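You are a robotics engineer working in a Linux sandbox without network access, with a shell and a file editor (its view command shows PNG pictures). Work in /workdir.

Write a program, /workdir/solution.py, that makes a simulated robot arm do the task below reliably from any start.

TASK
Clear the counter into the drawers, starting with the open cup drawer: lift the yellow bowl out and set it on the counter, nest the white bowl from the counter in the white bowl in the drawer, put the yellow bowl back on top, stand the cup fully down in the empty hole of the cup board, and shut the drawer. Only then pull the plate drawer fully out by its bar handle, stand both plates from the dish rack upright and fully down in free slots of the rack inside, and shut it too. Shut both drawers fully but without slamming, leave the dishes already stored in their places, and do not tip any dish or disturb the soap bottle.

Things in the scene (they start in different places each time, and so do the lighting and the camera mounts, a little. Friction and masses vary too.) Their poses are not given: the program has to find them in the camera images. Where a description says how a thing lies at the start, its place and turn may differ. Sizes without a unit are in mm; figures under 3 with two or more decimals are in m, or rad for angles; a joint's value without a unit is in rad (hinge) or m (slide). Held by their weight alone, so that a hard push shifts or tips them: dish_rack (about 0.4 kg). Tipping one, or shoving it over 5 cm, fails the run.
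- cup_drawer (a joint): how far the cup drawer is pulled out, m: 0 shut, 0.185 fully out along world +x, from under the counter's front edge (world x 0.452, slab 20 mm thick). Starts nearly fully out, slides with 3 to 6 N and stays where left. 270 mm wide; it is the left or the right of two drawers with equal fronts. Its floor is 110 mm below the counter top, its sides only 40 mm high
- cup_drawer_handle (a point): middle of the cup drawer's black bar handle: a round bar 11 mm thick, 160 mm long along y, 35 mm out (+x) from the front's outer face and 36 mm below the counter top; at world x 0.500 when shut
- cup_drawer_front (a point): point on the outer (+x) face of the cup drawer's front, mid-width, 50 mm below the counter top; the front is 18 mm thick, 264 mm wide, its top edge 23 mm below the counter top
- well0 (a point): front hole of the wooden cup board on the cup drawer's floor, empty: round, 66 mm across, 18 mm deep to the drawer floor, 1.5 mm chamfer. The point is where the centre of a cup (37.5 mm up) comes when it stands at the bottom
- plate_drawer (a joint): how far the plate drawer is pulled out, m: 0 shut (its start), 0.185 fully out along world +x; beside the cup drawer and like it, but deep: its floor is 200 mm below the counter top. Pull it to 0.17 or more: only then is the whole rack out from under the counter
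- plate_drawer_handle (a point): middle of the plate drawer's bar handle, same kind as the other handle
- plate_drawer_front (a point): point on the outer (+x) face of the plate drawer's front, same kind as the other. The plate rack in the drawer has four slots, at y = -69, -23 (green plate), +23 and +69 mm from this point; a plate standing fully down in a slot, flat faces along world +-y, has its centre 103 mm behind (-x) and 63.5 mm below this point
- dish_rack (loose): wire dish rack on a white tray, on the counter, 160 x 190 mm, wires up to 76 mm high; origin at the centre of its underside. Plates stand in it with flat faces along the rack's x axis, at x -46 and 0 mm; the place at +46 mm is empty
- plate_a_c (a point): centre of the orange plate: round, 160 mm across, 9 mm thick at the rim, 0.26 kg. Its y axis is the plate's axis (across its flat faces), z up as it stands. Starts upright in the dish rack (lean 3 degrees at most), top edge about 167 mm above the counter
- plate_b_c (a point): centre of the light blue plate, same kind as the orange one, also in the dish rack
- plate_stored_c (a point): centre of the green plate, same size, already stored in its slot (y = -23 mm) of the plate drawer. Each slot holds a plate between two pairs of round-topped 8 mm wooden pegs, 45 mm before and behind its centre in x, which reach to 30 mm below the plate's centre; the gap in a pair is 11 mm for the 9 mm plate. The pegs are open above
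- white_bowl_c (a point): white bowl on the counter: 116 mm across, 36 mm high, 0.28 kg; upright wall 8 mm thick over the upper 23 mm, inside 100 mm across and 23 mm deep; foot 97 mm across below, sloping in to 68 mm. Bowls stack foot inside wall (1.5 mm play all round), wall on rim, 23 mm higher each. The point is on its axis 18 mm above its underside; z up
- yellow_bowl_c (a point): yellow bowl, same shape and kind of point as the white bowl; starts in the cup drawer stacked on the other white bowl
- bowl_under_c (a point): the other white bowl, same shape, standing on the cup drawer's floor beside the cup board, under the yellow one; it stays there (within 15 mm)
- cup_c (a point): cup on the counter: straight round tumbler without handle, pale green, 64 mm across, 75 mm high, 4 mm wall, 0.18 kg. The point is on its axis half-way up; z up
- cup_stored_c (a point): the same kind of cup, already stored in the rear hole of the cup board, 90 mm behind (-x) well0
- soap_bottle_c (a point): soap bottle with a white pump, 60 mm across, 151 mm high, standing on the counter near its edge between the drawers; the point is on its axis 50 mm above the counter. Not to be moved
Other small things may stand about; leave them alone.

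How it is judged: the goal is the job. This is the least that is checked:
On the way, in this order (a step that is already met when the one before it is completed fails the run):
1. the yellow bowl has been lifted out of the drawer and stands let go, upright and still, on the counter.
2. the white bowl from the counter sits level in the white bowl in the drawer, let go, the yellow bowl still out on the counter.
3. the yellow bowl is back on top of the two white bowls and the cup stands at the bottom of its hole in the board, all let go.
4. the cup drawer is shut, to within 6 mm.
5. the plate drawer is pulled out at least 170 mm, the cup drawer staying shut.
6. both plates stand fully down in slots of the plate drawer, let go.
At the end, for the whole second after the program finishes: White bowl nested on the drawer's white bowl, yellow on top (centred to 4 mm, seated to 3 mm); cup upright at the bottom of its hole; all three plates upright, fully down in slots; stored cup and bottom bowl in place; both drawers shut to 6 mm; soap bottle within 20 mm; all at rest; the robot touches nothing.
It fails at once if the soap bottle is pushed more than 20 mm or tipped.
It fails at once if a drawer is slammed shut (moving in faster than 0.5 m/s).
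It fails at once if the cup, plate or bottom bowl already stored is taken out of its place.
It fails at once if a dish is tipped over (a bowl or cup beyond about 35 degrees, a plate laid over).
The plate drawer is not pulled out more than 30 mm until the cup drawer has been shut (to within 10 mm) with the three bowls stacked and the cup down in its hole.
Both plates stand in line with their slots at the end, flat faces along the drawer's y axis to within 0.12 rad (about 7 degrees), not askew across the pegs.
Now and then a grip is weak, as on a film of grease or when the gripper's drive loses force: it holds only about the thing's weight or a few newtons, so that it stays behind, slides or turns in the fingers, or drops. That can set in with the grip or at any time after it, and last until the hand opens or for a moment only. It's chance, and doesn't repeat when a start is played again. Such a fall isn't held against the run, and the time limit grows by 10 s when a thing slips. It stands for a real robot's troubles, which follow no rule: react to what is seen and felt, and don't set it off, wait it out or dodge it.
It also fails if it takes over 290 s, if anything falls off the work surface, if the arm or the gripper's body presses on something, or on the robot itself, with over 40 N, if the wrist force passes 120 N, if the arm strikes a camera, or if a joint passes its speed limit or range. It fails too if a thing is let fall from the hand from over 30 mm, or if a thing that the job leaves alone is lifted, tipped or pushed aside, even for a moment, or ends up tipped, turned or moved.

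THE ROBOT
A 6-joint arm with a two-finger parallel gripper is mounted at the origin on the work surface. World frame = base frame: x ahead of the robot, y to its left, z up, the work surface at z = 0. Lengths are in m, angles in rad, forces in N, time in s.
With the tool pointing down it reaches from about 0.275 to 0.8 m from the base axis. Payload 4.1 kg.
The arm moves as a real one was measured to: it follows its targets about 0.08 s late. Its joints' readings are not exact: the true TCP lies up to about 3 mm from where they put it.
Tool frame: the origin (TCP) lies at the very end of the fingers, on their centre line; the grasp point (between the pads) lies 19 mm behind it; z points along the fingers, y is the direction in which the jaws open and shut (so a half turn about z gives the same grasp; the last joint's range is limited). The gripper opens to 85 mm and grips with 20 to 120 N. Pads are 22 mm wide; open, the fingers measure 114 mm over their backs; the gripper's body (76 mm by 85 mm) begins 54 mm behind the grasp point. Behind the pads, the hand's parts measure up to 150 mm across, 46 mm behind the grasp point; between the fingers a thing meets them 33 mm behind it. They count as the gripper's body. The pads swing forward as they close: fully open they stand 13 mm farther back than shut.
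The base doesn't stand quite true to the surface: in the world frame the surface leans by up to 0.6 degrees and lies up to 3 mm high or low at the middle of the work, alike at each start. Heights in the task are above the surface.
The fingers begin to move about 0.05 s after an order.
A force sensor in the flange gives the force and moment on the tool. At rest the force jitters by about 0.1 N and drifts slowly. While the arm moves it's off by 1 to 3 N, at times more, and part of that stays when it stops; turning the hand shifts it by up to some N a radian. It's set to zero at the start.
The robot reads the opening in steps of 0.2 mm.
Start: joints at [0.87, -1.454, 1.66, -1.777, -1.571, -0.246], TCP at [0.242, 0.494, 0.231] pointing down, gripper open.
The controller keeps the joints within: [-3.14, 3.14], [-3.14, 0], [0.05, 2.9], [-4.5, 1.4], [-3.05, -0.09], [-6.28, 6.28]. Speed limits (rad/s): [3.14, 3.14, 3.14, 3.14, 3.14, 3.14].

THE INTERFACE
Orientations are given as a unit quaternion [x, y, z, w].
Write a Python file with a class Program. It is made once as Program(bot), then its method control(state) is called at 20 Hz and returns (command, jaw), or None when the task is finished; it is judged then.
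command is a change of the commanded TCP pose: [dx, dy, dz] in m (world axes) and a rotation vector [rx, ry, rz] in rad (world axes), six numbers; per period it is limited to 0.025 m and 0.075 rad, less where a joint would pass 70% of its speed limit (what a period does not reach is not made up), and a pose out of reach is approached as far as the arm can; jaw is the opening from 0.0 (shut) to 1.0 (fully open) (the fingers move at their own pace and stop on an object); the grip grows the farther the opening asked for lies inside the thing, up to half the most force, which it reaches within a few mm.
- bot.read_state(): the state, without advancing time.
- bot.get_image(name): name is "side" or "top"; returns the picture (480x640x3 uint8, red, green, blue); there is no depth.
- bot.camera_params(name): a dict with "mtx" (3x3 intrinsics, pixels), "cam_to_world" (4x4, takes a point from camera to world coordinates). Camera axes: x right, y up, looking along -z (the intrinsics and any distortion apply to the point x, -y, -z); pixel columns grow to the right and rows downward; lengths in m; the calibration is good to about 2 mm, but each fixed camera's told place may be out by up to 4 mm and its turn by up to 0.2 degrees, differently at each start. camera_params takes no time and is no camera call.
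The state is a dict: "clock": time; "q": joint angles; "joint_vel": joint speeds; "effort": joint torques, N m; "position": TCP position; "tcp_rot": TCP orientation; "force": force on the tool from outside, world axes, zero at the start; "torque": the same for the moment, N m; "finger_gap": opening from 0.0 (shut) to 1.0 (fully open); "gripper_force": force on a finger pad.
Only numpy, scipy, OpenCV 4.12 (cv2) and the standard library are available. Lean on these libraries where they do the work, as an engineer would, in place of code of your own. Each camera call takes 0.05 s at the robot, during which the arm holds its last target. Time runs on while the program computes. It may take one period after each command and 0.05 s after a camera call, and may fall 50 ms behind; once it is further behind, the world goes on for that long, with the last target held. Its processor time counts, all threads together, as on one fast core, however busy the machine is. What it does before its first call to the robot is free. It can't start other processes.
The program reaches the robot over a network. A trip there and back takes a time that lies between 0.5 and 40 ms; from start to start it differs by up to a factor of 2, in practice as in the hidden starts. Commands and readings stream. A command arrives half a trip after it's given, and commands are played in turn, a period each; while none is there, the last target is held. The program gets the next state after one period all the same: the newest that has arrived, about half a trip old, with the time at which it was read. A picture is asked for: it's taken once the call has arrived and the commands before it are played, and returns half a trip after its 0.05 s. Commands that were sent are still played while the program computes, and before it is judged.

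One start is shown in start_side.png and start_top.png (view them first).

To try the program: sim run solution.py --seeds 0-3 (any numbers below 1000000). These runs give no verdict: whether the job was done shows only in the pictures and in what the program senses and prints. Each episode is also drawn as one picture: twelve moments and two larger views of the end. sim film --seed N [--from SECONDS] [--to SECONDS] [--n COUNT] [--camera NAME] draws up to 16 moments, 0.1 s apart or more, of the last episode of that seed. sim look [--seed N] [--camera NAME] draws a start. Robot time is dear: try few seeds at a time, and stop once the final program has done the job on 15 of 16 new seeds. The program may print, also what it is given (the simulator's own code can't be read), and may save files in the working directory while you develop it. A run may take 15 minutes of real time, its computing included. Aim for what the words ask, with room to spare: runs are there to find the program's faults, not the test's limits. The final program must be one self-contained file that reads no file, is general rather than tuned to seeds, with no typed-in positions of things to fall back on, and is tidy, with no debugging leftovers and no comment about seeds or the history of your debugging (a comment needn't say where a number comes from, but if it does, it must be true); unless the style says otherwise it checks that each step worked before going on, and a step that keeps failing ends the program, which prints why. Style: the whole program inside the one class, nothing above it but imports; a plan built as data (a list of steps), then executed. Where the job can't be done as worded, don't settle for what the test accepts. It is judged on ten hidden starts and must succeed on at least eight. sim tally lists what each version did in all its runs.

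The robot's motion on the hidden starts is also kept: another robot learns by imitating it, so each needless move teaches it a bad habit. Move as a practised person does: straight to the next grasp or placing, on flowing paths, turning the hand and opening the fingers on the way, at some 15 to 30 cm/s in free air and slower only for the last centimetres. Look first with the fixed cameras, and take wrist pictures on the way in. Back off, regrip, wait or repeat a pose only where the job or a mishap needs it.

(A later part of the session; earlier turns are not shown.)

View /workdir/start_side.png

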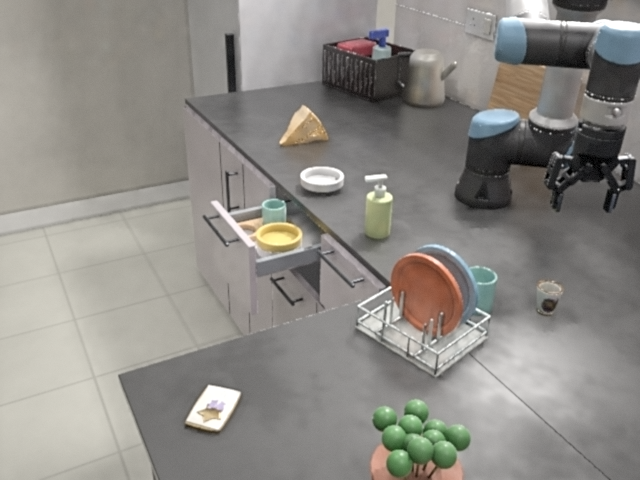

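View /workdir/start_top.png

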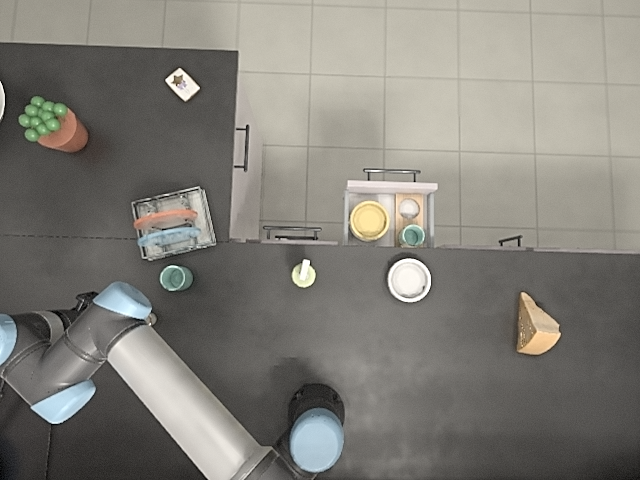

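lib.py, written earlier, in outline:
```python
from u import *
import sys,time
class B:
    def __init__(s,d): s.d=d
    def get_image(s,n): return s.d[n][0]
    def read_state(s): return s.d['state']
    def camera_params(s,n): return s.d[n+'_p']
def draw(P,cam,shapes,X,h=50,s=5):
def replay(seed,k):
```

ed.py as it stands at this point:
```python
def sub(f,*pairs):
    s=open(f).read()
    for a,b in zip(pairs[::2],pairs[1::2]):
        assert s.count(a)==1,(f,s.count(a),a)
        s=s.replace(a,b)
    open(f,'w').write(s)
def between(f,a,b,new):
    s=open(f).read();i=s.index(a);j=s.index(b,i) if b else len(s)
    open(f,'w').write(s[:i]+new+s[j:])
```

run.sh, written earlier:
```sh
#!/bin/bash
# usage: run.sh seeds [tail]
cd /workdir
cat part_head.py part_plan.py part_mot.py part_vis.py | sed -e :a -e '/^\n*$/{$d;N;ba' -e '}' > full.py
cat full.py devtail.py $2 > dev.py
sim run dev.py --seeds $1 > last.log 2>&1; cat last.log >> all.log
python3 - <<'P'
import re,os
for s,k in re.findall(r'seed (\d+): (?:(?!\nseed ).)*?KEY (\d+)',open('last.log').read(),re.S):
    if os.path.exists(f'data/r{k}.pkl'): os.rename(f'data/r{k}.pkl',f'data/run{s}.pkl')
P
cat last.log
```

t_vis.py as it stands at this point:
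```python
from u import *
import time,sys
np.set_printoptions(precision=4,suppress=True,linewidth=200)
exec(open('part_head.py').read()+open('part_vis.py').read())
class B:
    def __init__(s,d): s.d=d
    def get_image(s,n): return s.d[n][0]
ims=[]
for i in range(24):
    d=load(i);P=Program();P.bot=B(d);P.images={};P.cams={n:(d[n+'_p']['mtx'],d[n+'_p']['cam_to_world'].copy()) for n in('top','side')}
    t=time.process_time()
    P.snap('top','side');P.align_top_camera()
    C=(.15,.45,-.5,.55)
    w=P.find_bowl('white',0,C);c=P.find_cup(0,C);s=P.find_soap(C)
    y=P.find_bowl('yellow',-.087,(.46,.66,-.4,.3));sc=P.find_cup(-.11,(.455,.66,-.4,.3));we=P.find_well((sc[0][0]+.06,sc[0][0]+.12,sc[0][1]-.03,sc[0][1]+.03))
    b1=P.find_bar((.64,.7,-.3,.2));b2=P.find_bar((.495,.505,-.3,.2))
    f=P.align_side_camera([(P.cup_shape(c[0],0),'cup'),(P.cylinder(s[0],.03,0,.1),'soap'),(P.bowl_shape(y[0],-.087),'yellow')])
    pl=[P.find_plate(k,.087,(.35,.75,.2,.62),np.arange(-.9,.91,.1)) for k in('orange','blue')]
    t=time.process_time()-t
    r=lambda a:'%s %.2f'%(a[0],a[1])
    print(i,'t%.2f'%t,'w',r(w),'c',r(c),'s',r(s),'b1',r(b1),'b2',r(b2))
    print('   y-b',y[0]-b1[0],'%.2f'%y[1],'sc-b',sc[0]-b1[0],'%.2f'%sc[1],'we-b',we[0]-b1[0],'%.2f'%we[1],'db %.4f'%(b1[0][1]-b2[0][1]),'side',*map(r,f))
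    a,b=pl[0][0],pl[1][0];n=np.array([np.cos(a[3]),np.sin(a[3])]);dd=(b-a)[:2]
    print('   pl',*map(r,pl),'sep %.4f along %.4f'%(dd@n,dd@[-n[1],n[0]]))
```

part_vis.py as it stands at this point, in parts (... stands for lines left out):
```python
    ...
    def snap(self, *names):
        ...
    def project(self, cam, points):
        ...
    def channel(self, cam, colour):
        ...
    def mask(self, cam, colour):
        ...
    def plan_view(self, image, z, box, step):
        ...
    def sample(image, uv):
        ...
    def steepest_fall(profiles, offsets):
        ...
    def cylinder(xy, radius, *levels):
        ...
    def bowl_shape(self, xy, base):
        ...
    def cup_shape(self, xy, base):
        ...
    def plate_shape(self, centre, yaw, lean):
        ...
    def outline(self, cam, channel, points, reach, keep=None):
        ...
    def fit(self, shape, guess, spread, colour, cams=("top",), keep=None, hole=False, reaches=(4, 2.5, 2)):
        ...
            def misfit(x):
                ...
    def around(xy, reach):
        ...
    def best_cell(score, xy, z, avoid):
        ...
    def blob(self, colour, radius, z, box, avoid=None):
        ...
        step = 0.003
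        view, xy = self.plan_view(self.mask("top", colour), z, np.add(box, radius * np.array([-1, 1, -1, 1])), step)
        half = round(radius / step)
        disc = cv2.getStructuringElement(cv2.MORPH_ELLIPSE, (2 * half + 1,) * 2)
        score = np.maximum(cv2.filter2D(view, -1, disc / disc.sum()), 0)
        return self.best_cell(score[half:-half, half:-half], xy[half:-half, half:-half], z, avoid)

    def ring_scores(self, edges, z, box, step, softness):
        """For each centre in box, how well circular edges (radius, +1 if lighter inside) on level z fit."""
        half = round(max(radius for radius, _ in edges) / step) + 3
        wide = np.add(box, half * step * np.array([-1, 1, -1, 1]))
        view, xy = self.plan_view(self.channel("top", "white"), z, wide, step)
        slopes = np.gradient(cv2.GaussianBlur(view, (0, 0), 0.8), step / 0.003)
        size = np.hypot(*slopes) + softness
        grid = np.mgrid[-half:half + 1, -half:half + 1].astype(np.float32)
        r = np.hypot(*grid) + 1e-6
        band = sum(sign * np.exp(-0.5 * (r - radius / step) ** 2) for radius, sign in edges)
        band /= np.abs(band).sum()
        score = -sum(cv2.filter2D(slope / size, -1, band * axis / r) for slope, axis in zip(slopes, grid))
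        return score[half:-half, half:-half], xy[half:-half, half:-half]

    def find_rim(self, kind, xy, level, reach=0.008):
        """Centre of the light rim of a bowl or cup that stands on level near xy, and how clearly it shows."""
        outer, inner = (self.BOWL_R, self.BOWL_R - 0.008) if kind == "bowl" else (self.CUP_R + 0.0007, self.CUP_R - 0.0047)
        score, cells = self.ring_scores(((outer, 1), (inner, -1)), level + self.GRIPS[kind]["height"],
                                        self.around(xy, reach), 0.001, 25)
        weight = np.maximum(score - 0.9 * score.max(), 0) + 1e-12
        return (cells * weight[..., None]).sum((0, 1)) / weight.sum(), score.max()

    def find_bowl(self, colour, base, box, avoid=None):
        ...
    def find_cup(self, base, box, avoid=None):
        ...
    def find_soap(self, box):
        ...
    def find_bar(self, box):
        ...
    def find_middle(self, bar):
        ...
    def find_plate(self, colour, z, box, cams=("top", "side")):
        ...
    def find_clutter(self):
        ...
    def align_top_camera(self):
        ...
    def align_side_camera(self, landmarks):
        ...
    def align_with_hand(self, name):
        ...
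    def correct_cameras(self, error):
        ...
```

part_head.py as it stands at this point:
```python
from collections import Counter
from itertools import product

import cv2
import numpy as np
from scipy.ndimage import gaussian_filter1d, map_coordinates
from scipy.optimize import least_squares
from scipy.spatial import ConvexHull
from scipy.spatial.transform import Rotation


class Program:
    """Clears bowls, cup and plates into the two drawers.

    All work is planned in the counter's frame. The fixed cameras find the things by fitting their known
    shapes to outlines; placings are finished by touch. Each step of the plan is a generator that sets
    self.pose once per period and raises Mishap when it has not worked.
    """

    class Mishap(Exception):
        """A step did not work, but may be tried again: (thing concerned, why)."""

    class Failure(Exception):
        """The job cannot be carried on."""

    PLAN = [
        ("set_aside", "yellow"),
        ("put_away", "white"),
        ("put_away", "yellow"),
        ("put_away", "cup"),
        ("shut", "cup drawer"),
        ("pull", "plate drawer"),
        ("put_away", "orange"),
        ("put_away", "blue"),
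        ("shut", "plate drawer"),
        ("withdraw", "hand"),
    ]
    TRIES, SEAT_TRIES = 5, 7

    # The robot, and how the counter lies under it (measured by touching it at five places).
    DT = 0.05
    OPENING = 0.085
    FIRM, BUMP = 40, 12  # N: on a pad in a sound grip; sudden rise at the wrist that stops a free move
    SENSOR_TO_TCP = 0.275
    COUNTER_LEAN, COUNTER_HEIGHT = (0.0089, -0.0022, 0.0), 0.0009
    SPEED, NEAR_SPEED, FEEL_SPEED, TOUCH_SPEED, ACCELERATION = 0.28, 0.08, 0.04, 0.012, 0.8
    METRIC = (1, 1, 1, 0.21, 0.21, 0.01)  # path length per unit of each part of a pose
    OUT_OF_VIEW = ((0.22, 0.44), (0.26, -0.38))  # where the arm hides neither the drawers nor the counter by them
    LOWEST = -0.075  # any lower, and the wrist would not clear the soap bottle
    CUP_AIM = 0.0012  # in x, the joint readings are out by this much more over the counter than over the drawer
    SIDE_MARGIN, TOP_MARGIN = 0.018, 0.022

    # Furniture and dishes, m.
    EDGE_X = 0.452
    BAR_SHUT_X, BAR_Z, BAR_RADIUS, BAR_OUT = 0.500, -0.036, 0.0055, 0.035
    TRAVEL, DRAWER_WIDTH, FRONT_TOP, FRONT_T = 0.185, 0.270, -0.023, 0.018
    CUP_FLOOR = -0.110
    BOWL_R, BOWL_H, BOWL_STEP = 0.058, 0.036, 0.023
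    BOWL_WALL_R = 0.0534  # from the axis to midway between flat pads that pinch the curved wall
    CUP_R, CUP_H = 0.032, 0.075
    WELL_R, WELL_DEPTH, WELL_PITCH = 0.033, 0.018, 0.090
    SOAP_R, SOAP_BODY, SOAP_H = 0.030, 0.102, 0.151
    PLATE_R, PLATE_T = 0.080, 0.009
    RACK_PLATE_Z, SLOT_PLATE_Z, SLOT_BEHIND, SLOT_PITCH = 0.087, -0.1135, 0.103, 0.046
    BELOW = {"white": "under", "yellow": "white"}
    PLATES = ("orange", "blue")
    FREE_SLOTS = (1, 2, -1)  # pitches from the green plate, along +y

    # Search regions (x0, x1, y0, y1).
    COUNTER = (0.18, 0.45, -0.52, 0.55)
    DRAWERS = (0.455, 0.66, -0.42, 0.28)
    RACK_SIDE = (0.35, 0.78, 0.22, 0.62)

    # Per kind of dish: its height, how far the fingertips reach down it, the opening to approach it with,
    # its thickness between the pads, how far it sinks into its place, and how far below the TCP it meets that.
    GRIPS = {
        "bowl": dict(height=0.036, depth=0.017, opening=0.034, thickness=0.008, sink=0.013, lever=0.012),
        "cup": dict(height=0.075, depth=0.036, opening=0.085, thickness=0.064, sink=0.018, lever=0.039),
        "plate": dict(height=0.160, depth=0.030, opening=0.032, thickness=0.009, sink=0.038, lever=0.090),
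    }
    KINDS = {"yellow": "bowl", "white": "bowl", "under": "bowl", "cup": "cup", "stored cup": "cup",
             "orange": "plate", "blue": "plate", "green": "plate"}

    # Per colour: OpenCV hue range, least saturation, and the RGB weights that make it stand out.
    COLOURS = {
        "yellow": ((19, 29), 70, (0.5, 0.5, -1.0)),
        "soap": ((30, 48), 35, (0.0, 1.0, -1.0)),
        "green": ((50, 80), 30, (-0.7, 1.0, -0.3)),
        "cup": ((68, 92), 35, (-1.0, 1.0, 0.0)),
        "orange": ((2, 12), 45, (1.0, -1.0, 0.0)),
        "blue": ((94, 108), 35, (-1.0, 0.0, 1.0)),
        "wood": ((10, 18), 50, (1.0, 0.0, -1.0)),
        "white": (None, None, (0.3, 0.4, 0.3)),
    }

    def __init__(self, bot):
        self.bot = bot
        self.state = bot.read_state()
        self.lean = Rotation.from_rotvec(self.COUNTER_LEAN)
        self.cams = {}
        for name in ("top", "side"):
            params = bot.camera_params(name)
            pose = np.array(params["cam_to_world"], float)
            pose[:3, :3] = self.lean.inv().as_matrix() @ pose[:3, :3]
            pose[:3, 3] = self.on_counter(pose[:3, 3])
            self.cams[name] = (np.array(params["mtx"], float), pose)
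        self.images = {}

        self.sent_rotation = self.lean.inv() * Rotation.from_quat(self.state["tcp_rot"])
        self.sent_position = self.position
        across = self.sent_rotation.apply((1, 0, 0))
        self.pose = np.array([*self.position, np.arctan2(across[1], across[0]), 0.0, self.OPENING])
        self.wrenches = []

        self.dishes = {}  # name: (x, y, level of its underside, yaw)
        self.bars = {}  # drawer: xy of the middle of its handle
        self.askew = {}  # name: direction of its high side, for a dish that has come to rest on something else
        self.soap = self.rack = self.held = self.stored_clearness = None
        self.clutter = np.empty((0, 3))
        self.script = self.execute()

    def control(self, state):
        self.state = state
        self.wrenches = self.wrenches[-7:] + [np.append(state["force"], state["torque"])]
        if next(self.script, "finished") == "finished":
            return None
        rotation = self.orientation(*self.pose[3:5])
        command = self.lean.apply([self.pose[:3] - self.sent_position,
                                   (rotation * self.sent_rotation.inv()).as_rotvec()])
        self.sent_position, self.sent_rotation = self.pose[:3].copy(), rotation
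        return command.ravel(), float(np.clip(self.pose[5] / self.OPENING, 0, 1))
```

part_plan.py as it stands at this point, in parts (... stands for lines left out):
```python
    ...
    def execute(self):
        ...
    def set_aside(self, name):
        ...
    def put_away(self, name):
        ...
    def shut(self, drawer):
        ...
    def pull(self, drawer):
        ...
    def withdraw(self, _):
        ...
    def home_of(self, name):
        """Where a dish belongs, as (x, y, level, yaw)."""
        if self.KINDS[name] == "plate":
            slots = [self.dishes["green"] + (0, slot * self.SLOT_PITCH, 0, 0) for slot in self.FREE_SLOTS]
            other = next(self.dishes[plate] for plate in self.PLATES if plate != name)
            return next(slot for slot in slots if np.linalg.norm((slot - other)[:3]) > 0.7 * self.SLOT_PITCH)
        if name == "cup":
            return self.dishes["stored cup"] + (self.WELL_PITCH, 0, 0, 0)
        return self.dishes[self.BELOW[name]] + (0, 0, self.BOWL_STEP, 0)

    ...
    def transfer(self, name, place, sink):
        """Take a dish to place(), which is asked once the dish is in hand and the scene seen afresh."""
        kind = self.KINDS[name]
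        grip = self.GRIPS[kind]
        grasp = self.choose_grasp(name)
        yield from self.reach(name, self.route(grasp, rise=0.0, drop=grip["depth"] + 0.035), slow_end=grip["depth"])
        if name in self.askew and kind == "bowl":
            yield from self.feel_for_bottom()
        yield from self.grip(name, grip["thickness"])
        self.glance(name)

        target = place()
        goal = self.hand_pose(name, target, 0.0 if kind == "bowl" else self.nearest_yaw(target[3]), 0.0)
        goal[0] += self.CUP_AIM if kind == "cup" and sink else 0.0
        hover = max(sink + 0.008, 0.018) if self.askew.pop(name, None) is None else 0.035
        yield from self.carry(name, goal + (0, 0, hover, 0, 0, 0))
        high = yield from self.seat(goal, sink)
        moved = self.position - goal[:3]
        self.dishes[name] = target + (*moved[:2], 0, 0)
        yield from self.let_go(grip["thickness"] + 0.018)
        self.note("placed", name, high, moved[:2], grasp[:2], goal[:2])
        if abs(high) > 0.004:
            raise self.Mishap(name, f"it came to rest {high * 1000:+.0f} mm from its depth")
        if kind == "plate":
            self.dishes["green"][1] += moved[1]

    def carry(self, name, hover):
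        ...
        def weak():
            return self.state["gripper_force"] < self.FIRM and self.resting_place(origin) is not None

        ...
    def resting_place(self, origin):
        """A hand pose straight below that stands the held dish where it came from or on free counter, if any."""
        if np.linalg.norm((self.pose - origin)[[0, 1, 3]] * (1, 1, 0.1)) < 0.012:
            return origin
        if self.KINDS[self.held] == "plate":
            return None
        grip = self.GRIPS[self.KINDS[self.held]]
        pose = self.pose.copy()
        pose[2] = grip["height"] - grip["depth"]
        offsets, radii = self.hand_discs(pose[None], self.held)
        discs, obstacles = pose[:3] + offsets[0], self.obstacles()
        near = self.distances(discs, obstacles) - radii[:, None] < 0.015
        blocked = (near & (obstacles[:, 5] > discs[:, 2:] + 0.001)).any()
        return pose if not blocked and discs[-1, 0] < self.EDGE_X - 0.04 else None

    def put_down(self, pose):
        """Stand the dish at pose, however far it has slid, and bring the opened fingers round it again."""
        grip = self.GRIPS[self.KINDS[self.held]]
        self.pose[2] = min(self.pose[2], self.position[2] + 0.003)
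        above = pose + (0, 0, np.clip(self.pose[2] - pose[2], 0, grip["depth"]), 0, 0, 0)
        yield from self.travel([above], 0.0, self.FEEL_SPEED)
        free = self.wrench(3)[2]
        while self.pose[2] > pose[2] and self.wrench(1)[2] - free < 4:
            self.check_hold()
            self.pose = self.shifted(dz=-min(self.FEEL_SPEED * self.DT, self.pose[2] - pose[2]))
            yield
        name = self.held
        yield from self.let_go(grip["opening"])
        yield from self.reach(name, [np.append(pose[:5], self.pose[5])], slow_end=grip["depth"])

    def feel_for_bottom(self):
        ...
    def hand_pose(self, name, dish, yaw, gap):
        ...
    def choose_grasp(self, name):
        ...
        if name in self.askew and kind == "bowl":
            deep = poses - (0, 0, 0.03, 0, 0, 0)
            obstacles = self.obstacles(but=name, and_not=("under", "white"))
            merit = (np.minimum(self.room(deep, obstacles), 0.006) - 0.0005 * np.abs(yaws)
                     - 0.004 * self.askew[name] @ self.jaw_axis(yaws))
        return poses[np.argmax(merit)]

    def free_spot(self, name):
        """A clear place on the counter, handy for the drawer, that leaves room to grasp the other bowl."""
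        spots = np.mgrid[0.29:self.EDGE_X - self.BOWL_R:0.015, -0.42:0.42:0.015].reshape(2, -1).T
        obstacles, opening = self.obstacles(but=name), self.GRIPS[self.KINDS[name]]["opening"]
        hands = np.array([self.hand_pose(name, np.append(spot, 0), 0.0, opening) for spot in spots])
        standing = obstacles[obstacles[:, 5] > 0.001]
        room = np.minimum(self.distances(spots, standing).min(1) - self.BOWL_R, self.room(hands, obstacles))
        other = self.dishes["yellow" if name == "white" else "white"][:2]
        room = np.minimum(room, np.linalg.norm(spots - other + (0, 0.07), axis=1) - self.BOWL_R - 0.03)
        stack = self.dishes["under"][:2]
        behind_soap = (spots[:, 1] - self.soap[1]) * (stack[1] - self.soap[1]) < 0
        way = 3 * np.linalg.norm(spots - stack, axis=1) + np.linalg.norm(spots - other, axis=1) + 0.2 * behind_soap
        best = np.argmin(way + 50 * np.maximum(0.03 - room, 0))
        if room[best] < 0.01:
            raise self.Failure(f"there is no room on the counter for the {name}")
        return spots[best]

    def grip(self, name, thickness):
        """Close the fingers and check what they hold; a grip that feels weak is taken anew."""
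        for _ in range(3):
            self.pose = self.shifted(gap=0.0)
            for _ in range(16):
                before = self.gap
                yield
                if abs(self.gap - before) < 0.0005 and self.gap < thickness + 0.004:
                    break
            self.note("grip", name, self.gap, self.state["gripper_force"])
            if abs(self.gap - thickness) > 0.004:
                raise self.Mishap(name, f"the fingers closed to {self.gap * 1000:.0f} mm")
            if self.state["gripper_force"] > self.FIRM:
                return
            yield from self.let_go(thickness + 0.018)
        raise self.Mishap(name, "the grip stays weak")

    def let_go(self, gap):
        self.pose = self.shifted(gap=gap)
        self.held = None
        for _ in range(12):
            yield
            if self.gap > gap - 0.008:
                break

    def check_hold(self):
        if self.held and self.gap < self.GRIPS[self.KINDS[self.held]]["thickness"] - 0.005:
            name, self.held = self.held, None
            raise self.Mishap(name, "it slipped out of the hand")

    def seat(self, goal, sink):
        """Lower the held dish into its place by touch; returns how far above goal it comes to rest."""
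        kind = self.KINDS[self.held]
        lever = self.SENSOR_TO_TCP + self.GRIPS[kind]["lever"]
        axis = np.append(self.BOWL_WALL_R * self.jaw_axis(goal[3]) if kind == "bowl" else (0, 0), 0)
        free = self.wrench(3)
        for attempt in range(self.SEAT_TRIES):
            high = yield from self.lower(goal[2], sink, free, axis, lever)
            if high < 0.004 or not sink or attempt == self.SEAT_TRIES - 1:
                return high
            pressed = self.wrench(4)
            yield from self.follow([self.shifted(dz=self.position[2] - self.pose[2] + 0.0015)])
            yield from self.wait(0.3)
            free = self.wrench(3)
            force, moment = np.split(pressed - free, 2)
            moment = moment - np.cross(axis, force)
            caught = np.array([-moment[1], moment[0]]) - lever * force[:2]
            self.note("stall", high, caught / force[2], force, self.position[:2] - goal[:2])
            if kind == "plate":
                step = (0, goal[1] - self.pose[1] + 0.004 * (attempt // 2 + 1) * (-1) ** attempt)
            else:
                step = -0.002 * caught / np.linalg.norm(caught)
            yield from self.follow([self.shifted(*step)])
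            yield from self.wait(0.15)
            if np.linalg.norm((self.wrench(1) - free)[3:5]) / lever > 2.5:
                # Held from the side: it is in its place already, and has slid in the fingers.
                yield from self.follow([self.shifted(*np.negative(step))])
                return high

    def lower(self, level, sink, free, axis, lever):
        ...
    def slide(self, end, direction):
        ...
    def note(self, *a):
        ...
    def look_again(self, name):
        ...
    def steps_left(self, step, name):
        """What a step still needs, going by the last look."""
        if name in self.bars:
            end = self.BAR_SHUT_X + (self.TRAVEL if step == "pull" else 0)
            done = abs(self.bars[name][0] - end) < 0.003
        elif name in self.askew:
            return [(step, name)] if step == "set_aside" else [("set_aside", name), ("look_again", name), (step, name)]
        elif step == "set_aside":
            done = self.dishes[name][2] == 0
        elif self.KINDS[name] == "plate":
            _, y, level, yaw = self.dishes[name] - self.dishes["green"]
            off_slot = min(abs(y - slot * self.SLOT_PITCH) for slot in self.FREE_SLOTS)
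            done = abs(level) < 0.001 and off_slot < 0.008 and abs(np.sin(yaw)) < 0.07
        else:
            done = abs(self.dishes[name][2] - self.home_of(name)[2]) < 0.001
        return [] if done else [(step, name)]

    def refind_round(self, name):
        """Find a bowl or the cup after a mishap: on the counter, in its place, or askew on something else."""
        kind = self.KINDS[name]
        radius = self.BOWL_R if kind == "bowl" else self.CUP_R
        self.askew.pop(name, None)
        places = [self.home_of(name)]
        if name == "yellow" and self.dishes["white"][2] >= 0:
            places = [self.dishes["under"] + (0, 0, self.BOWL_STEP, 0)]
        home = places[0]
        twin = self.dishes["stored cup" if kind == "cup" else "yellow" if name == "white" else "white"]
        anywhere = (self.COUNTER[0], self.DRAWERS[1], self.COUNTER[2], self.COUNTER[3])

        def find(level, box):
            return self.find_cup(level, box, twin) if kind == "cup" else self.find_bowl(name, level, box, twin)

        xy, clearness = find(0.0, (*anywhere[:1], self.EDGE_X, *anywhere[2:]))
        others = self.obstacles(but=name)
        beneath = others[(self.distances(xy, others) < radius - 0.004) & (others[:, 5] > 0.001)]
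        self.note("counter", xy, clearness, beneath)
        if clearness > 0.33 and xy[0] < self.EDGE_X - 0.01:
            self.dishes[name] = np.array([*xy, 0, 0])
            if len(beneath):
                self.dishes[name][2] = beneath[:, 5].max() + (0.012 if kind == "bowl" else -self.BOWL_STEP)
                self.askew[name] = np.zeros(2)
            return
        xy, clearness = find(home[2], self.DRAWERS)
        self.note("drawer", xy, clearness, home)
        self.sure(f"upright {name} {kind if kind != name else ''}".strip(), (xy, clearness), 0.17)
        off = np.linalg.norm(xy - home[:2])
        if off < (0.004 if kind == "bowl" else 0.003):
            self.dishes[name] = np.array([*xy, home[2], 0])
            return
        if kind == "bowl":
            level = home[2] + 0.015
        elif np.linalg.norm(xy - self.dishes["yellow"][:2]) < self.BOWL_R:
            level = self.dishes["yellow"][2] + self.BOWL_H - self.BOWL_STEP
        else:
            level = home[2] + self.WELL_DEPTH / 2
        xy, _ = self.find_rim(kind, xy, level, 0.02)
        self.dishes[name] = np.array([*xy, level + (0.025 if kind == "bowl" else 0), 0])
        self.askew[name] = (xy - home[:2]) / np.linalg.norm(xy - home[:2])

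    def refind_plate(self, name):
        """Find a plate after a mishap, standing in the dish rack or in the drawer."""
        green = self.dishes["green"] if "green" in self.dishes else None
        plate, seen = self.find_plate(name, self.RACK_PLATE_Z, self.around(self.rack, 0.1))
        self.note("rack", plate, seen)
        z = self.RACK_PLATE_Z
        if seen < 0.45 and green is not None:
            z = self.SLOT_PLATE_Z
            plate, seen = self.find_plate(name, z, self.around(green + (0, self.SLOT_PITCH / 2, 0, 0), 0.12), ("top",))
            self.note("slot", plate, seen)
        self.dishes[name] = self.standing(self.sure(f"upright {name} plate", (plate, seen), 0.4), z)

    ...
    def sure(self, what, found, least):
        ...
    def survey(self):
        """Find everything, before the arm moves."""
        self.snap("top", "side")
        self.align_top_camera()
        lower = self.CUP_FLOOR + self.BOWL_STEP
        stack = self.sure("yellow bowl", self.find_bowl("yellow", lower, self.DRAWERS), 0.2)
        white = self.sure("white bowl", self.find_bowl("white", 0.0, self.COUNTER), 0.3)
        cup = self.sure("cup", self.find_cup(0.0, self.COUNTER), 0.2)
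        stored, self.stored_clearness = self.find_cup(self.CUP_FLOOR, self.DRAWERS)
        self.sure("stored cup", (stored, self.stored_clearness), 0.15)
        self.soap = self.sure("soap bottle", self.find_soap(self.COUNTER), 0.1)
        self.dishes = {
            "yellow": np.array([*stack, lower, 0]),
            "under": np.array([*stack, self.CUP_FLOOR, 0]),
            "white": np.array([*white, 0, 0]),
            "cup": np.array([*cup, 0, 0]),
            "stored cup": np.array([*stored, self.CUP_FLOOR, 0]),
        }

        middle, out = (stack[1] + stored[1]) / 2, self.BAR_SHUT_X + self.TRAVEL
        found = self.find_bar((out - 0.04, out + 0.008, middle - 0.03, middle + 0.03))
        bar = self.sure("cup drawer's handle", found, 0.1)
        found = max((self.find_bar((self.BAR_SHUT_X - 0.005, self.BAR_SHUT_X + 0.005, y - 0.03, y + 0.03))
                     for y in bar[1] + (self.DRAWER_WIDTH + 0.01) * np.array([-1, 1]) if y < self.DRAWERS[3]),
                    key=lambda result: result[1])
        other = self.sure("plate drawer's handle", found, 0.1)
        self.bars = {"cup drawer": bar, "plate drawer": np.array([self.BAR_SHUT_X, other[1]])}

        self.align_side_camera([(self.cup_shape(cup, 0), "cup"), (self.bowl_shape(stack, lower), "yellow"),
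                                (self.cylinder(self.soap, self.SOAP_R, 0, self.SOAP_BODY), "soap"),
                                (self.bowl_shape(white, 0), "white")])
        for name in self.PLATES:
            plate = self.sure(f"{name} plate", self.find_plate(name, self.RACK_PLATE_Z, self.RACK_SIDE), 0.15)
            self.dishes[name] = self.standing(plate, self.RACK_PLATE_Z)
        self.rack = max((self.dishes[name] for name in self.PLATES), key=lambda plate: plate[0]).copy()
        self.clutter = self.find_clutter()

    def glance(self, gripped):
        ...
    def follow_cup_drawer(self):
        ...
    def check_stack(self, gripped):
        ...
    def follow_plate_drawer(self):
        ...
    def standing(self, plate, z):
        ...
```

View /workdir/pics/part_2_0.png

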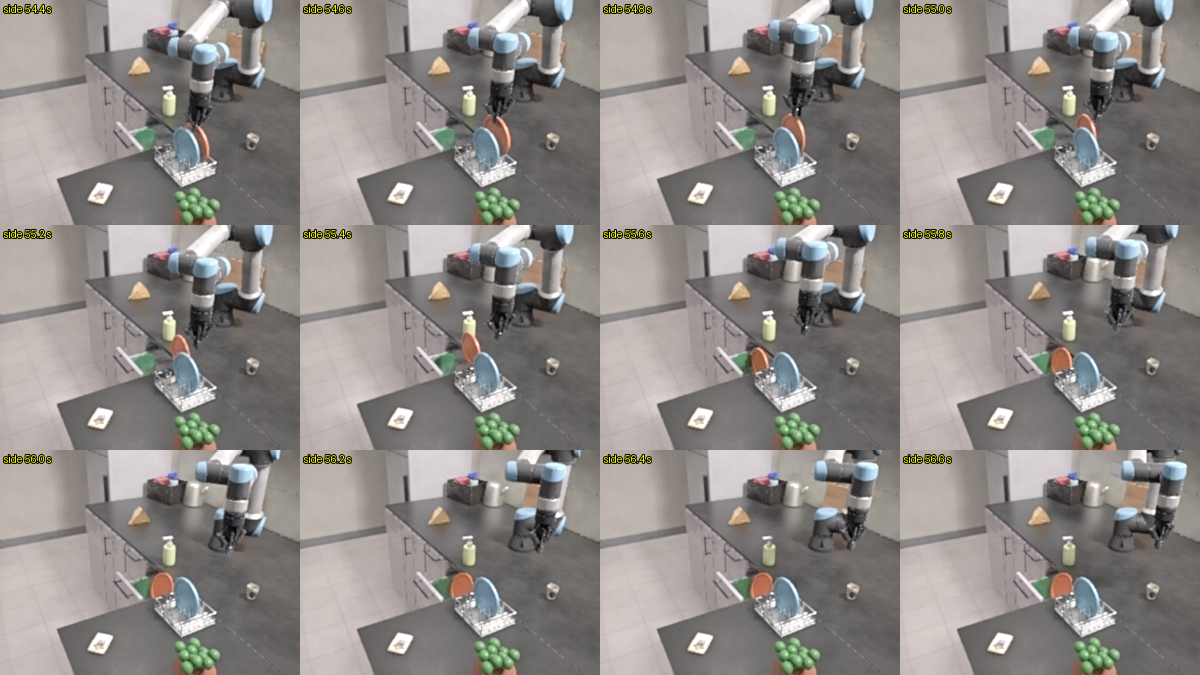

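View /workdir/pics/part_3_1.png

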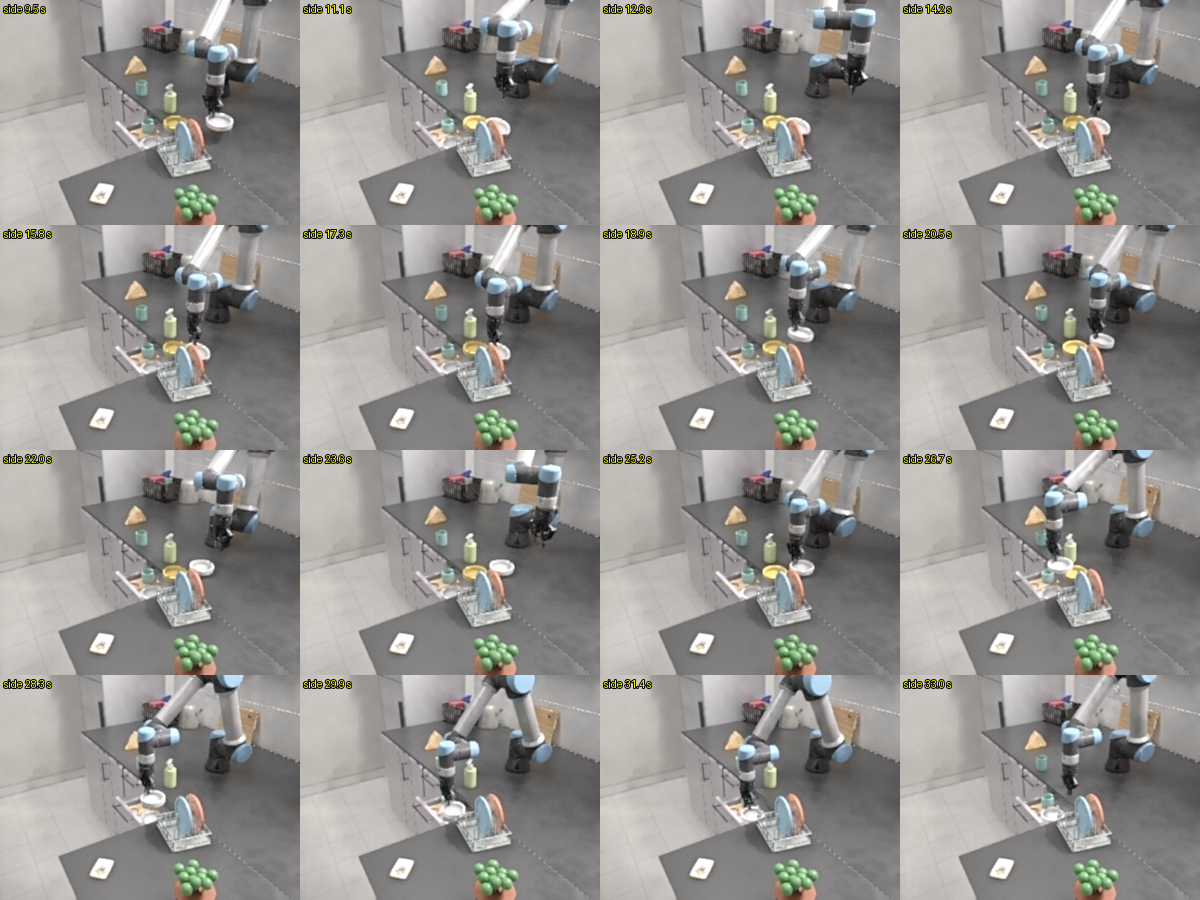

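```bash
cd /workdir; cat > e9.py <<'E'
from lib import *
A=[]
for i in range(24):
    P=Program(B(load(i)));P.survey();b=P.bars['cup drawer'];s=P.dishes['stored cup'][:2];w=s+(.09,0)
    v,xy=P.plan_view(P.channel('top','white'),-.023,(b[0]-.065,b[0]-.023,b[1]-.05,b[1]+.05),.0002);pr=gaussian_filter1d(v.mean(1),5,order=1);X=xy[:,0,0]
    h=len(X)//2;fx=X[h+pr[h:].argmin()]
    m=P.find_middle(b)
    out=[]
    for edges,z,ch in ((((.0335,1),(.031,1)),-.092,0),(((.0345,-1),(.0315,1)),-.093,0),(((.033,-1),),-.101,1)):
        if ch: im=P.images['top'];P.images['top']=np.dstack([P.channel('top','wood')]*3)
        sc,c=P.ring_scores(edges,z,P.around(w,.006),.001,25);k=np.maximum(sc-sc.max()+.1*abs(sc.max()),0);e=(c*k[...,None]).sum((0,1))/k.sum();out+=[*(e-(fx,m))*1e3]
        if ch:P.images['top']=im
    A.append([i,b[1]*1e3,(b[0]-fx)*1e3,*(w-(fx,m))*1e3,P.stored_clearness*100,*out])
A=np.array(A);A=A[A[:,1].argsort()];print(A.round(1));print(A[:11].mean(0).round(1),A[:11].std(0).round(1),A[11:].mean(0).round(1),A[11:].std(0).round(1),sep='\n')
E
python3 e9.py
```

```text
[[  22.  -208.6   33.6  -65.2  -64.2   57.2  -62.9  -70.2  -62.4  -65.7  -66.4  -64. ]
 [   0.  -205.9   37.4  -62.   -64.9   48.6  -60.5  -70.9  -63.4  -64.7  -62.5  -64.7]
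 [   2.  -205.6   35.4  -64.4  -65.2   51.5  -69.2  -71.2  -66.9  -68.6  -66.   -65.9]
 [  11.  -205.3   38.4  -64.8  -64.5   45.8  -65.1  -61.6  -66.6  -62.7  -64.4  -63.6]
 [   4.  -203.6   36.   -63.7  -64.8   40.7  -58.6  -59.8  -66.4  -62.9  -63.9  -64.3]
 [  17.  -201.9   36.8  -62.8  -64.7   50.9  -60.7  -70.7  -64.9  -63.2  -63.6  -65.4]
 [  14.  -201.5   44.   -53.   -65.3   62.1  -51.   -60.3  -59.   -63.5  -53.9  -64.4]
 [  18.  -198.9   36.6  -61.4  -65.3   30.7  -59.9  -62.5  -65.2  -63.6  -64.6  -64. ]
 [  21.  -198.8   34.6  -64.8  -65.1   57.3  -66.9  -71.1  -64.8  -64.   -65.8  -64.7]
 [  15.  -198.6   35.   -61.2  -65.4   57.5  -66.1  -60.4  -63.7  -62.9  -63.1  -63.5]
 [  12.  -197.4   36.2  -62.9  -65.4   65.8  -67.6  -60.4  -65.1  -62.   -64.3  -63.8]
 [   3.    70.8   33.6  -65.6  -62.    51.9  -65.5  -68.   -64.9  -63.1  -66.5  -63. ]
 [  13.    73.8   35.4  -65.   -65.4   51.3  -63.9  -71.4  -66.6  -67.6  -65.6  -66.1]
 [  10.    74.    35.2  -66.7  -65.3   46.8  -62.3  -71.3  -66.9  -65.9  -65.8  -65.2]
 [   7.    76.4   44.   -53.   -65.5   56.8  -58.7  -71.5  -52.2  -64.8  -55.2  -65.8]
 [   5.    77.1   35.   -64.3  -65.3   55.7  -62.1  -71.3  -64.7  -68.7  -64.4  -65.9]
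 [  20.    77.1   35.   -66.5  -64.8   49.6  -61.3  -59.8  -66.2  -63.7  -65.9  -64.6]
 [  16.    78.    38.2  -61.2  -65.8   56.9  -66.2  -71.8  -62.2  -63.4  -62.2  -64.5]
 [  19.    81.4   35.4  -63.4  -65.6   53.2  -69.4  -63.8  -65.5  -64.   -65.   -64.3]
 [   9.    81.8   34.8  -65.   -64.9   50.4  -64.5  -70.9  -66.   -67.7  -65.2  -65.6]
 [  23.    81.9   31.8  -64.   -65.6   53.6  -65.6  -71.6  -67.2  -64.7  -65.9  -64.3]
 [   6.    83.6   37.8  -68.2  -65.    27.6  -71.5  -60.   -65.6  -66.2  -65.1  -65. ]
 [   8.    83.6   35.   -66.3  -65.6   46.3  -60.3  -60.6  -62.6  -61.3  -65.4  -64.4]
 [   1.    85.4   35.8  -63.8  -65.7   41.2  -64.1  -71.7  -65.4  -67.   -63.3  -66.2]]
[  12.4 -202.4   36.7  -62.4  -65.    51.6  -62.6  -65.4  -64.4  -64.   -63.5  -64.4]
[7.2 3.5 2.6 3.3 0.4 9.6 5.  5.  2.2 1.8 3.3 0.7]
[ 10.8  78.8  35.9 -64.1 -65.1  49.3 -64.3 -68.  -64.3 -65.2 -64.3 -65. ]
[6.6 4.3 2.8 3.6 1.  7.6 3.4 4.8 3.8 2.1 2.9 0.9]
```

```bash
cd /workdir; python3 - <<'E'
from ed import *
f='part_plan.py'
sub('part_vis.py','def ring_scores(self, edges, z, box, step, softness):','def ring_scores(self, edges, z, box, step, softness, colour="white"):',
'''        view, xy = self.plan_view(self.channel("top", "white"), z, wide, step)
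        slopes''','''        view, xy = self.plan_view(self.channel("top", colour), z, wide, step)
        slopes''',
'''        outer, inner = (self.BOWL_R, self.BOWL_R - 0.008) if kind == "bowl" else (self.CUP_R + 0.0007, self.CUP_R - 0.0047)
        score, cells = self.ring_scores(((outer, 1), (inner, -1)), level + self.GRIPS[kind]["height"],
                                        self.around(xy, reach), 0.001, 25)
        weight = np.maximum(score - 0.9 * score.max(), 0) + 1e-12
        return (cells * weight[..., None]).sum((0, 1)) / weight.sum(), score.max()
''','''        outer, width = (self.BOWL_R, 0.008) if kind == "bowl" else (self.CUP_R + 0.0007, 0.0054)
        return self.find_ring(((outer, 1), (outer - width, -1)), level + self.GRIPS[kind]["height"], xy, reach)

    def find_well(self, xy):
        """Centre of the empty hole in the cup board near xy."""
        return self.find_ring(((self.WELL_R, -1),), self.CUP_FLOOR + self.WELL_DEPTH / 2, xy, 0.008, "wood")
''','    def find_rim(','''    def find_ring(self, edges, z, xy, reach, colour="white"):
        score, cells = self.ring_scores(edges, z, self.around(xy, reach), 0.001, 25, colour)
        weight = np.maximum(score - 0.9 * score.max(), 0) + 1e-12
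        return (cells * weight[..., None]).sum((0, 1)) / weight.sum(), score.max()

    def find_rim(''')
sub('part_head.py','CUP_AIM = 0.0012','CUP_AIM = 0.0015','self.held = self.stored_clearness = None','self.held = self.stored_clearness = self.stored_to_well = None',
'''    FIRM, BUMP = 40, 12  # N: on a pad in a sound grip; sudden rise at the wrist that stops a free move
''','''    FIRM = 48  # N on a pad; a sound grip gives 55 or more
    BUMP = 12  # N; a sudden rise at the wrist that stops a free move
''','        self.wrenches = []\n','        self.wrenches = []\n        self.weakened = False  # whether the present grip has been felt weak\n')
sub(f,'return self.dishes["stored cup"] + (self.WELL_PITCH, 0, 0, 0)','return self.dishes["stored cup"] + (*self.stored_to_well, 0, 0)',
'''        self.soap = self.sure("soap''','''        well = self.sure("empty hole", self.find_well(stored + (self.WELL_PITCH, 0)), 0.02)
        self.stored_to_well = np.mean([well - stored, (self.WELL_PITCH, 0)], 0)
        self.soap = self.sure("soap''',
'''            if self.state["gripper_force"] > self.FIRM:
                return
''','''            self.weakened = self.state["gripper_force"] < self.FIRM
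            if not self.weakened:
                return
''','''    def check_hold(self):
''','''    def check_hold(self):
        self.weakened |= self.state["gripper_force"] < self.FIRM
''','return self.state["gripper_force"] < self.FIRM and self.resting_place','return self.weakened and self.resting_place',
'''        if np.linalg.norm((self.pose - origin)[[0, 1, 3]] * (1, 1, 0.1)) < 0.012:
            return origin
        if self.KINDS[self.held] == "plate":
            return None
''','''        strayed = np.linalg.norm((self.pose - origin)[[0, 1, 3]] * (1, 1, 0.1))
        if self.KINDS[self.held] == "plate":
            return origin if strayed < 0.03 else None
        if strayed < 0.012:
            return origin
''','''"""A hand pose straight below that stands''','''"""A hand pose below that stands''',
'''        above = pose + (0, 0, np.clip(self.pose[2] - pose[2], 0, grip["depth"]), 0, 0, 0)
        yield from self.travel([above], 0.0, self.FEEL_SPEED)
''','''        height = max(self.pose[2] - pose[2], 0)
        above = [pose + (0, 0, z, 0, 0, 0) for z in (height, min(height, grip["depth"]))]
        yield from self.travel(above, 0.0, self.FEEL_SPEED)
''','''            if high < 0.004 or not sink or attempt == self.SEAT_TRIES - 1:
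''','''            slid_down = self.weakened and (kind == "bowl" or high < sink - 0.003)
            if high < 0.004 or not sink or slid_down or attempt == self.SEAT_TRIES - 1:
''',
'''        grasp = self.choose_grasp(name)
''','''        grasp = self.choose_grasp(name)
        if self.room(grasp[None], self.obstacles(but=name, and_not=("under",)))[0] < -0.006:
            raise self.Failure(f"the hand has no room to take the {name}")
''',
'''            done = self.dishes[name][2] == 0
''','''            done = self.dishes[name][2] == 0 and self.room_at(name, self.dishes[name][None, :2])[0] > 0
''')
between(f,'    def free_spot','    def grip(','''    def room_at(self, name, spots):
        """Room that a dish would have at each spot on the counter, and leave for grasping it and the other bowl."""
        obstacles, opening = self.obstacles(but=name), self.GRIPS[self.KINDS[name]]["opening"]
        hands = np.array([self.hand_pose(name, np.append(spot, 0), 0.0, opening) for spot in spots])
        other_grasp = self.dishes["yellow" if name == "white" else "white"][:2] - (0, 0.07)
        return np.min([self.distances(spots, obstacles[obstacles[:, 5] > 0.001]).min(1) - self.BOWL_R,
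                       self.room(hands, obstacles),
                       np.linalg.norm(spots - other_grasp, axis=1) - self.BOWL_R - 0.03,
                       self.EDGE_X - self.BOWL_R + 0.02 - spots[:, 0]], 0)

    def free_spot(self, name):
        """A clear place on the counter, handy for the drawer and for the white bowl."""
        spots = np.mgrid[0.29:self.EDGE_X - self.BOWL_R:0.015, -0.42:0.42:0.015].reshape(2, -1).T
        room = self.room_at(name, spots)
        stack, white = self.dishes["under"][:2], self.dishes["white"][:2]
        behind_soap = (spots[:, 1] - self.soap[1]) * (stack[1] - self.soap[1]) < 0
        way = 3 * np.linalg.norm(spots - stack, axis=1) + np.linalg.norm(spots - white, axis=1) + 0.2 * behind_soap
        best = np.argmin(way + 50 * np.maximum(0.03 - room, 0))
        if room[best] < 0.01:
            raise self.Failure(f"there is no room on the counter for the {name}")
        return spots[best]

''')
between(f,'    def refind_round','    def refind_plate','''    def refind_round(self, name):
        """Find a bowl or the cup after a mishap: on the counter, in the drawer, or askew on something else."""
        self.askew.pop(name, None)
        for other in {"yellow", "white", "cup"} - {name}:
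            dish = self.dishes[other]
            if dish[2] == 0:
                xy, clearness = self.find_rim(self.KINDS[other], dish[:2], 0.0, 0.03)
                if clearness > 0.33:
                    dish[:2] = xy

        kind = self.KINDS[name]
        twin = self.dishes[{"yellow": "white", "white": "yellow", "cup": "stored cup"}[name]]
        find = self.find_cup if kind == "cup" else partial(self.find_bowl, name)
        xy, clearness = find(0.0, self.COUNTER, twin)
        self.note("counter", xy, clearness)
        if clearness > 0.3 and xy[0] < self.EDGE_X - 0.005:
            others = self.obstacles(but=name)
            radius = self.BOWL_R if kind == "bowl" else self.CUP_R
            beneath = others[(self.distances(xy, others) < radius - 0.004) & (others[:, 5] > 0.001)]
            self.dishes[name] = np.array([*xy, 0, 0])
            if len(beneath):
                self.dishes[name][2] = beneath[:, 5].max() + (0.012 if kind == "bowl" else -self.BOWL_STEP)
                self.askew[name] = self.direction(xy, beneath[0, :2])
            return

        home = self.home_of("white" if name == "yellow" and twin[2] >= 0 else name)
        found = find(home[2], self.DRAWERS, twin if kind == "cup" else None)
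        self.note("drawer", found, home)
        xy = self.sure(f"upright {name}", found, 0.17)
        if np.linalg.norm(xy - home[:2]) < (0.004 if kind == "bowl" else 0.003):
            self.dishes[name] = np.array([*xy, home[2], 0])
            return
        if kind == "bowl":
            level, clear = home[2] + 0.015, 0.025
        elif np.linalg.norm(xy - self.dishes["yellow"][:2]) < self.BOWL_R:
            level, clear = self.dishes["yellow"][2] + self.BOWL_H - self.BOWL_STEP, 0.0
        else:
            level, clear = home[2] + self.WELL_DEPTH / 2, 0.0
        xy, _ = self.find_rim(kind, xy, level, 0.02)
        self.dishes[name] = np.array([*xy, level + clear, 0])
        self.askew[name] = self.direction(home[:2], xy)

    @staticmethod
    def direction(start, end):
        return (end - start) / (np.linalg.norm(end - start) + 1e-9)

''')
sub('part_head.py','from itertools','from functools import partial\nfrom itertools')
E
python3 mock.py 0 24 | awk '{print $2}' | tr '\n' ' '; time ./run.sh 17-24 | grep -v -E 'stored|stack|slide|handeye|KEY|printed|drawn|placed (y|w)|grip [a-z ]* 0.0[0-9]* [56]'
```

```text
t0.33 t0.30 t0.31 t0.31 t0.31 t0.31 t0.29 t0.28 t0.28 t0.29 t0.29 t0.28 t0.27 t0.29 t0.29 t0.29 t0.29 t0.29 t0.29 t0.29 t0.32 t0.31 t0.30 t0.30 seed 17: ran (56.54 s, 0.3 s of it while the program computed)
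  peaks (forces smoothed over 0.04 s; joint_speed as a share of its limit): {'wrist_N': 25.85, 'joint_speed': 0.43}
    25.49 stall 0.017 [-0.0342  0.0118] [-0.0244  1.9264 10.4051] [-0.0001  0.0001]
    27.09 placed cup -0.0002 [ 0.0018 -0.0006] [0.3571 0.3236] [ 0.5813 -0.2724]
    43.21 placed orange 0.0005 [-0.0002  0.0005] [0.5682 0.3549] [0.547  0.1005]
    50.62 placed blue -0.0001 [-0.0001  0.0002] [0.5233 0.3467] [0.547 0.147]
    Done.
seed 18: ran (55.44 s, 0.28 s of it while the program computed)
  peaks (forces smoothed over 0.04 s; joint_speed as a share of its limit): {'wrist_N': 25.34, 'joint_speed': 0.4}
    24.90 placed cup -0.0001 [ 0. -0.] [0.3812 0.2687] [ 0.5818 -0.2668]
    36.7 s, orange: the grip is weak.
    42.12 placed orange 0.0005 [-0.0001  0.0001] [0.5754 0.3295] [0.547 0.108]
    49.48 placed blue 0.0011 [-0.0001  0.0001] [0.5299 0.3378] [0.547  0.1541]
    Done.
seed 19: ran (58.09 s, 0.28 s of it while the program computed)
  peaks (forces smoothed over 0.04 s; joint_speed as a share of its limit): {'wrist_N': 25.67, 'joint_speed': 0.36}
    24.46 stall 0.0169 [-0.0363  0.0179] [-1.8176  0.3339 11.6096] [-0.0001  0.    ]
    26.11 placed cup -0.0007 [ 0.0019 -0.0009] [0.3827 0.3953] [0.5817 0.014 ]
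    43.47 placed orange 0.0004 [-0.0001  0.0001] [0.5753 0.3555] [ 0.547  -0.1759]
    52.23 placed blue -0.0001 [-0.0001 -0.    ] [0.5299 0.3544] [ 0.547  -0.1298]
    Done.
seed 20: ran (57.12 s, 0.25 s of it while the program computed)
  peaks (forces smoothed over 0.04 s; joint_speed as a share of its limit): {'wrist_N': 27.58, 'joint_speed': 0.37}
    24.36 placed cup 0.0022 [0.0005 0.    ] [ 0.3637 -0.4086] [0.5787 0.0147]
    36.8 s, orange: the grip is weak.
    42.58 placed orange 0.0009 [-0.0002  0.0001] [0.5677 0.3399] [ 0.547  -0.1819]
    51.25 placed blue 0.0005 [-0.0002  0.0001] [0.5218 0.3366] [ 0.547  -0.1357]
    Done.
seed 21: ran (56.65 s, 0.27 s of it while the program computed)
  peaks (forces smoothed over 0.04 s; joint_speed as a share of its limit): {'wrist_N': 26.6, 'joint_speed': 0.41}
    21.0 s, cup: the grip is weak.
    27.00 placed cup -0.0002 [-0.0001  0.    ] [0.3151 0.3324] [ 0.5837 -0.2683]
    43.07 placed orange -0.0004 [ 0.0002 -0.    ] [0.5664 0.3313] [0.547  0.1045]
    50.63 placed blue 0.0005 [-0.0001  0.0003] [0.5204 0.331 ] [0.547  0.1505]
    Done.
seed 22: ran (55.28 s, 0.28 s of it while the program computed)
  peaks (forces smoothed over 0.04 s; joint_speed as a share of its limit): {'wrist_N': 25.75, 'joint_speed': 0.41}
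    21.0 s, cup: the grip is weak.
    25.52 placed cup -0.0002 [-0.0001  0.    ] [ 0.3134 -0.3307] [ 0.5833 -0.272 ]
    41.84 placed orange -0.0001 [-0.0002  0.0002] [0.5775 0.3958] [0.547  0.1038]
    49.36 placed blue -0.0005 [ 0.0002 -0.    ] [0.5332 0.3838] [0.547 0.15 ]
    Done.
seed 23: ran (58.11 s, 0.28 s of it while the program computed)
  peaks (forces smoothed over 0.04 s; joint_speed as a share of its limit): {'wrist_N': 25.31, 'joint_speed': 0.3}
    24.91 placed cup -0.0003 [-0.0001  0.    ] [0.39   0.2959] [0.5838 0.0172]
    43.08 placed orange 0.0014 [ 0.0003 -0.0001] [0.4802 0.4416] [ 0.547  -0.1803]
    52.24 placed blue 0.0013 [ 0.0002 -0.    ] [0.5254 0.4359] [ 0.547  -0.1343]
    Done.
seed 24: ran (57.41 s, 0.29 s of it while the program computed)
  peaks (forces smoothed over 0.04 s; joint_speed as a share of its limit): {'wrist_N': 25.08, 'joint_speed': 0.36}
    25.20 placed cup -0.0 [ 0.0001 -0.    ] [ 0.3922 -0.3623] [0.5819 0.0165]
    42.82 placed orange -0.0005 [-0.0001 -0.0001] [0.5738 0.35  ] [ 0.547  -0.1811]
    51.54 placed blue -0.0001 [-0.  0.] [0.5287 0.344 ] [ 0.547  -0.1352]
    Done.
8 run

real	3m18.144s
user	0m0.045s
sys	0m0.027s
```

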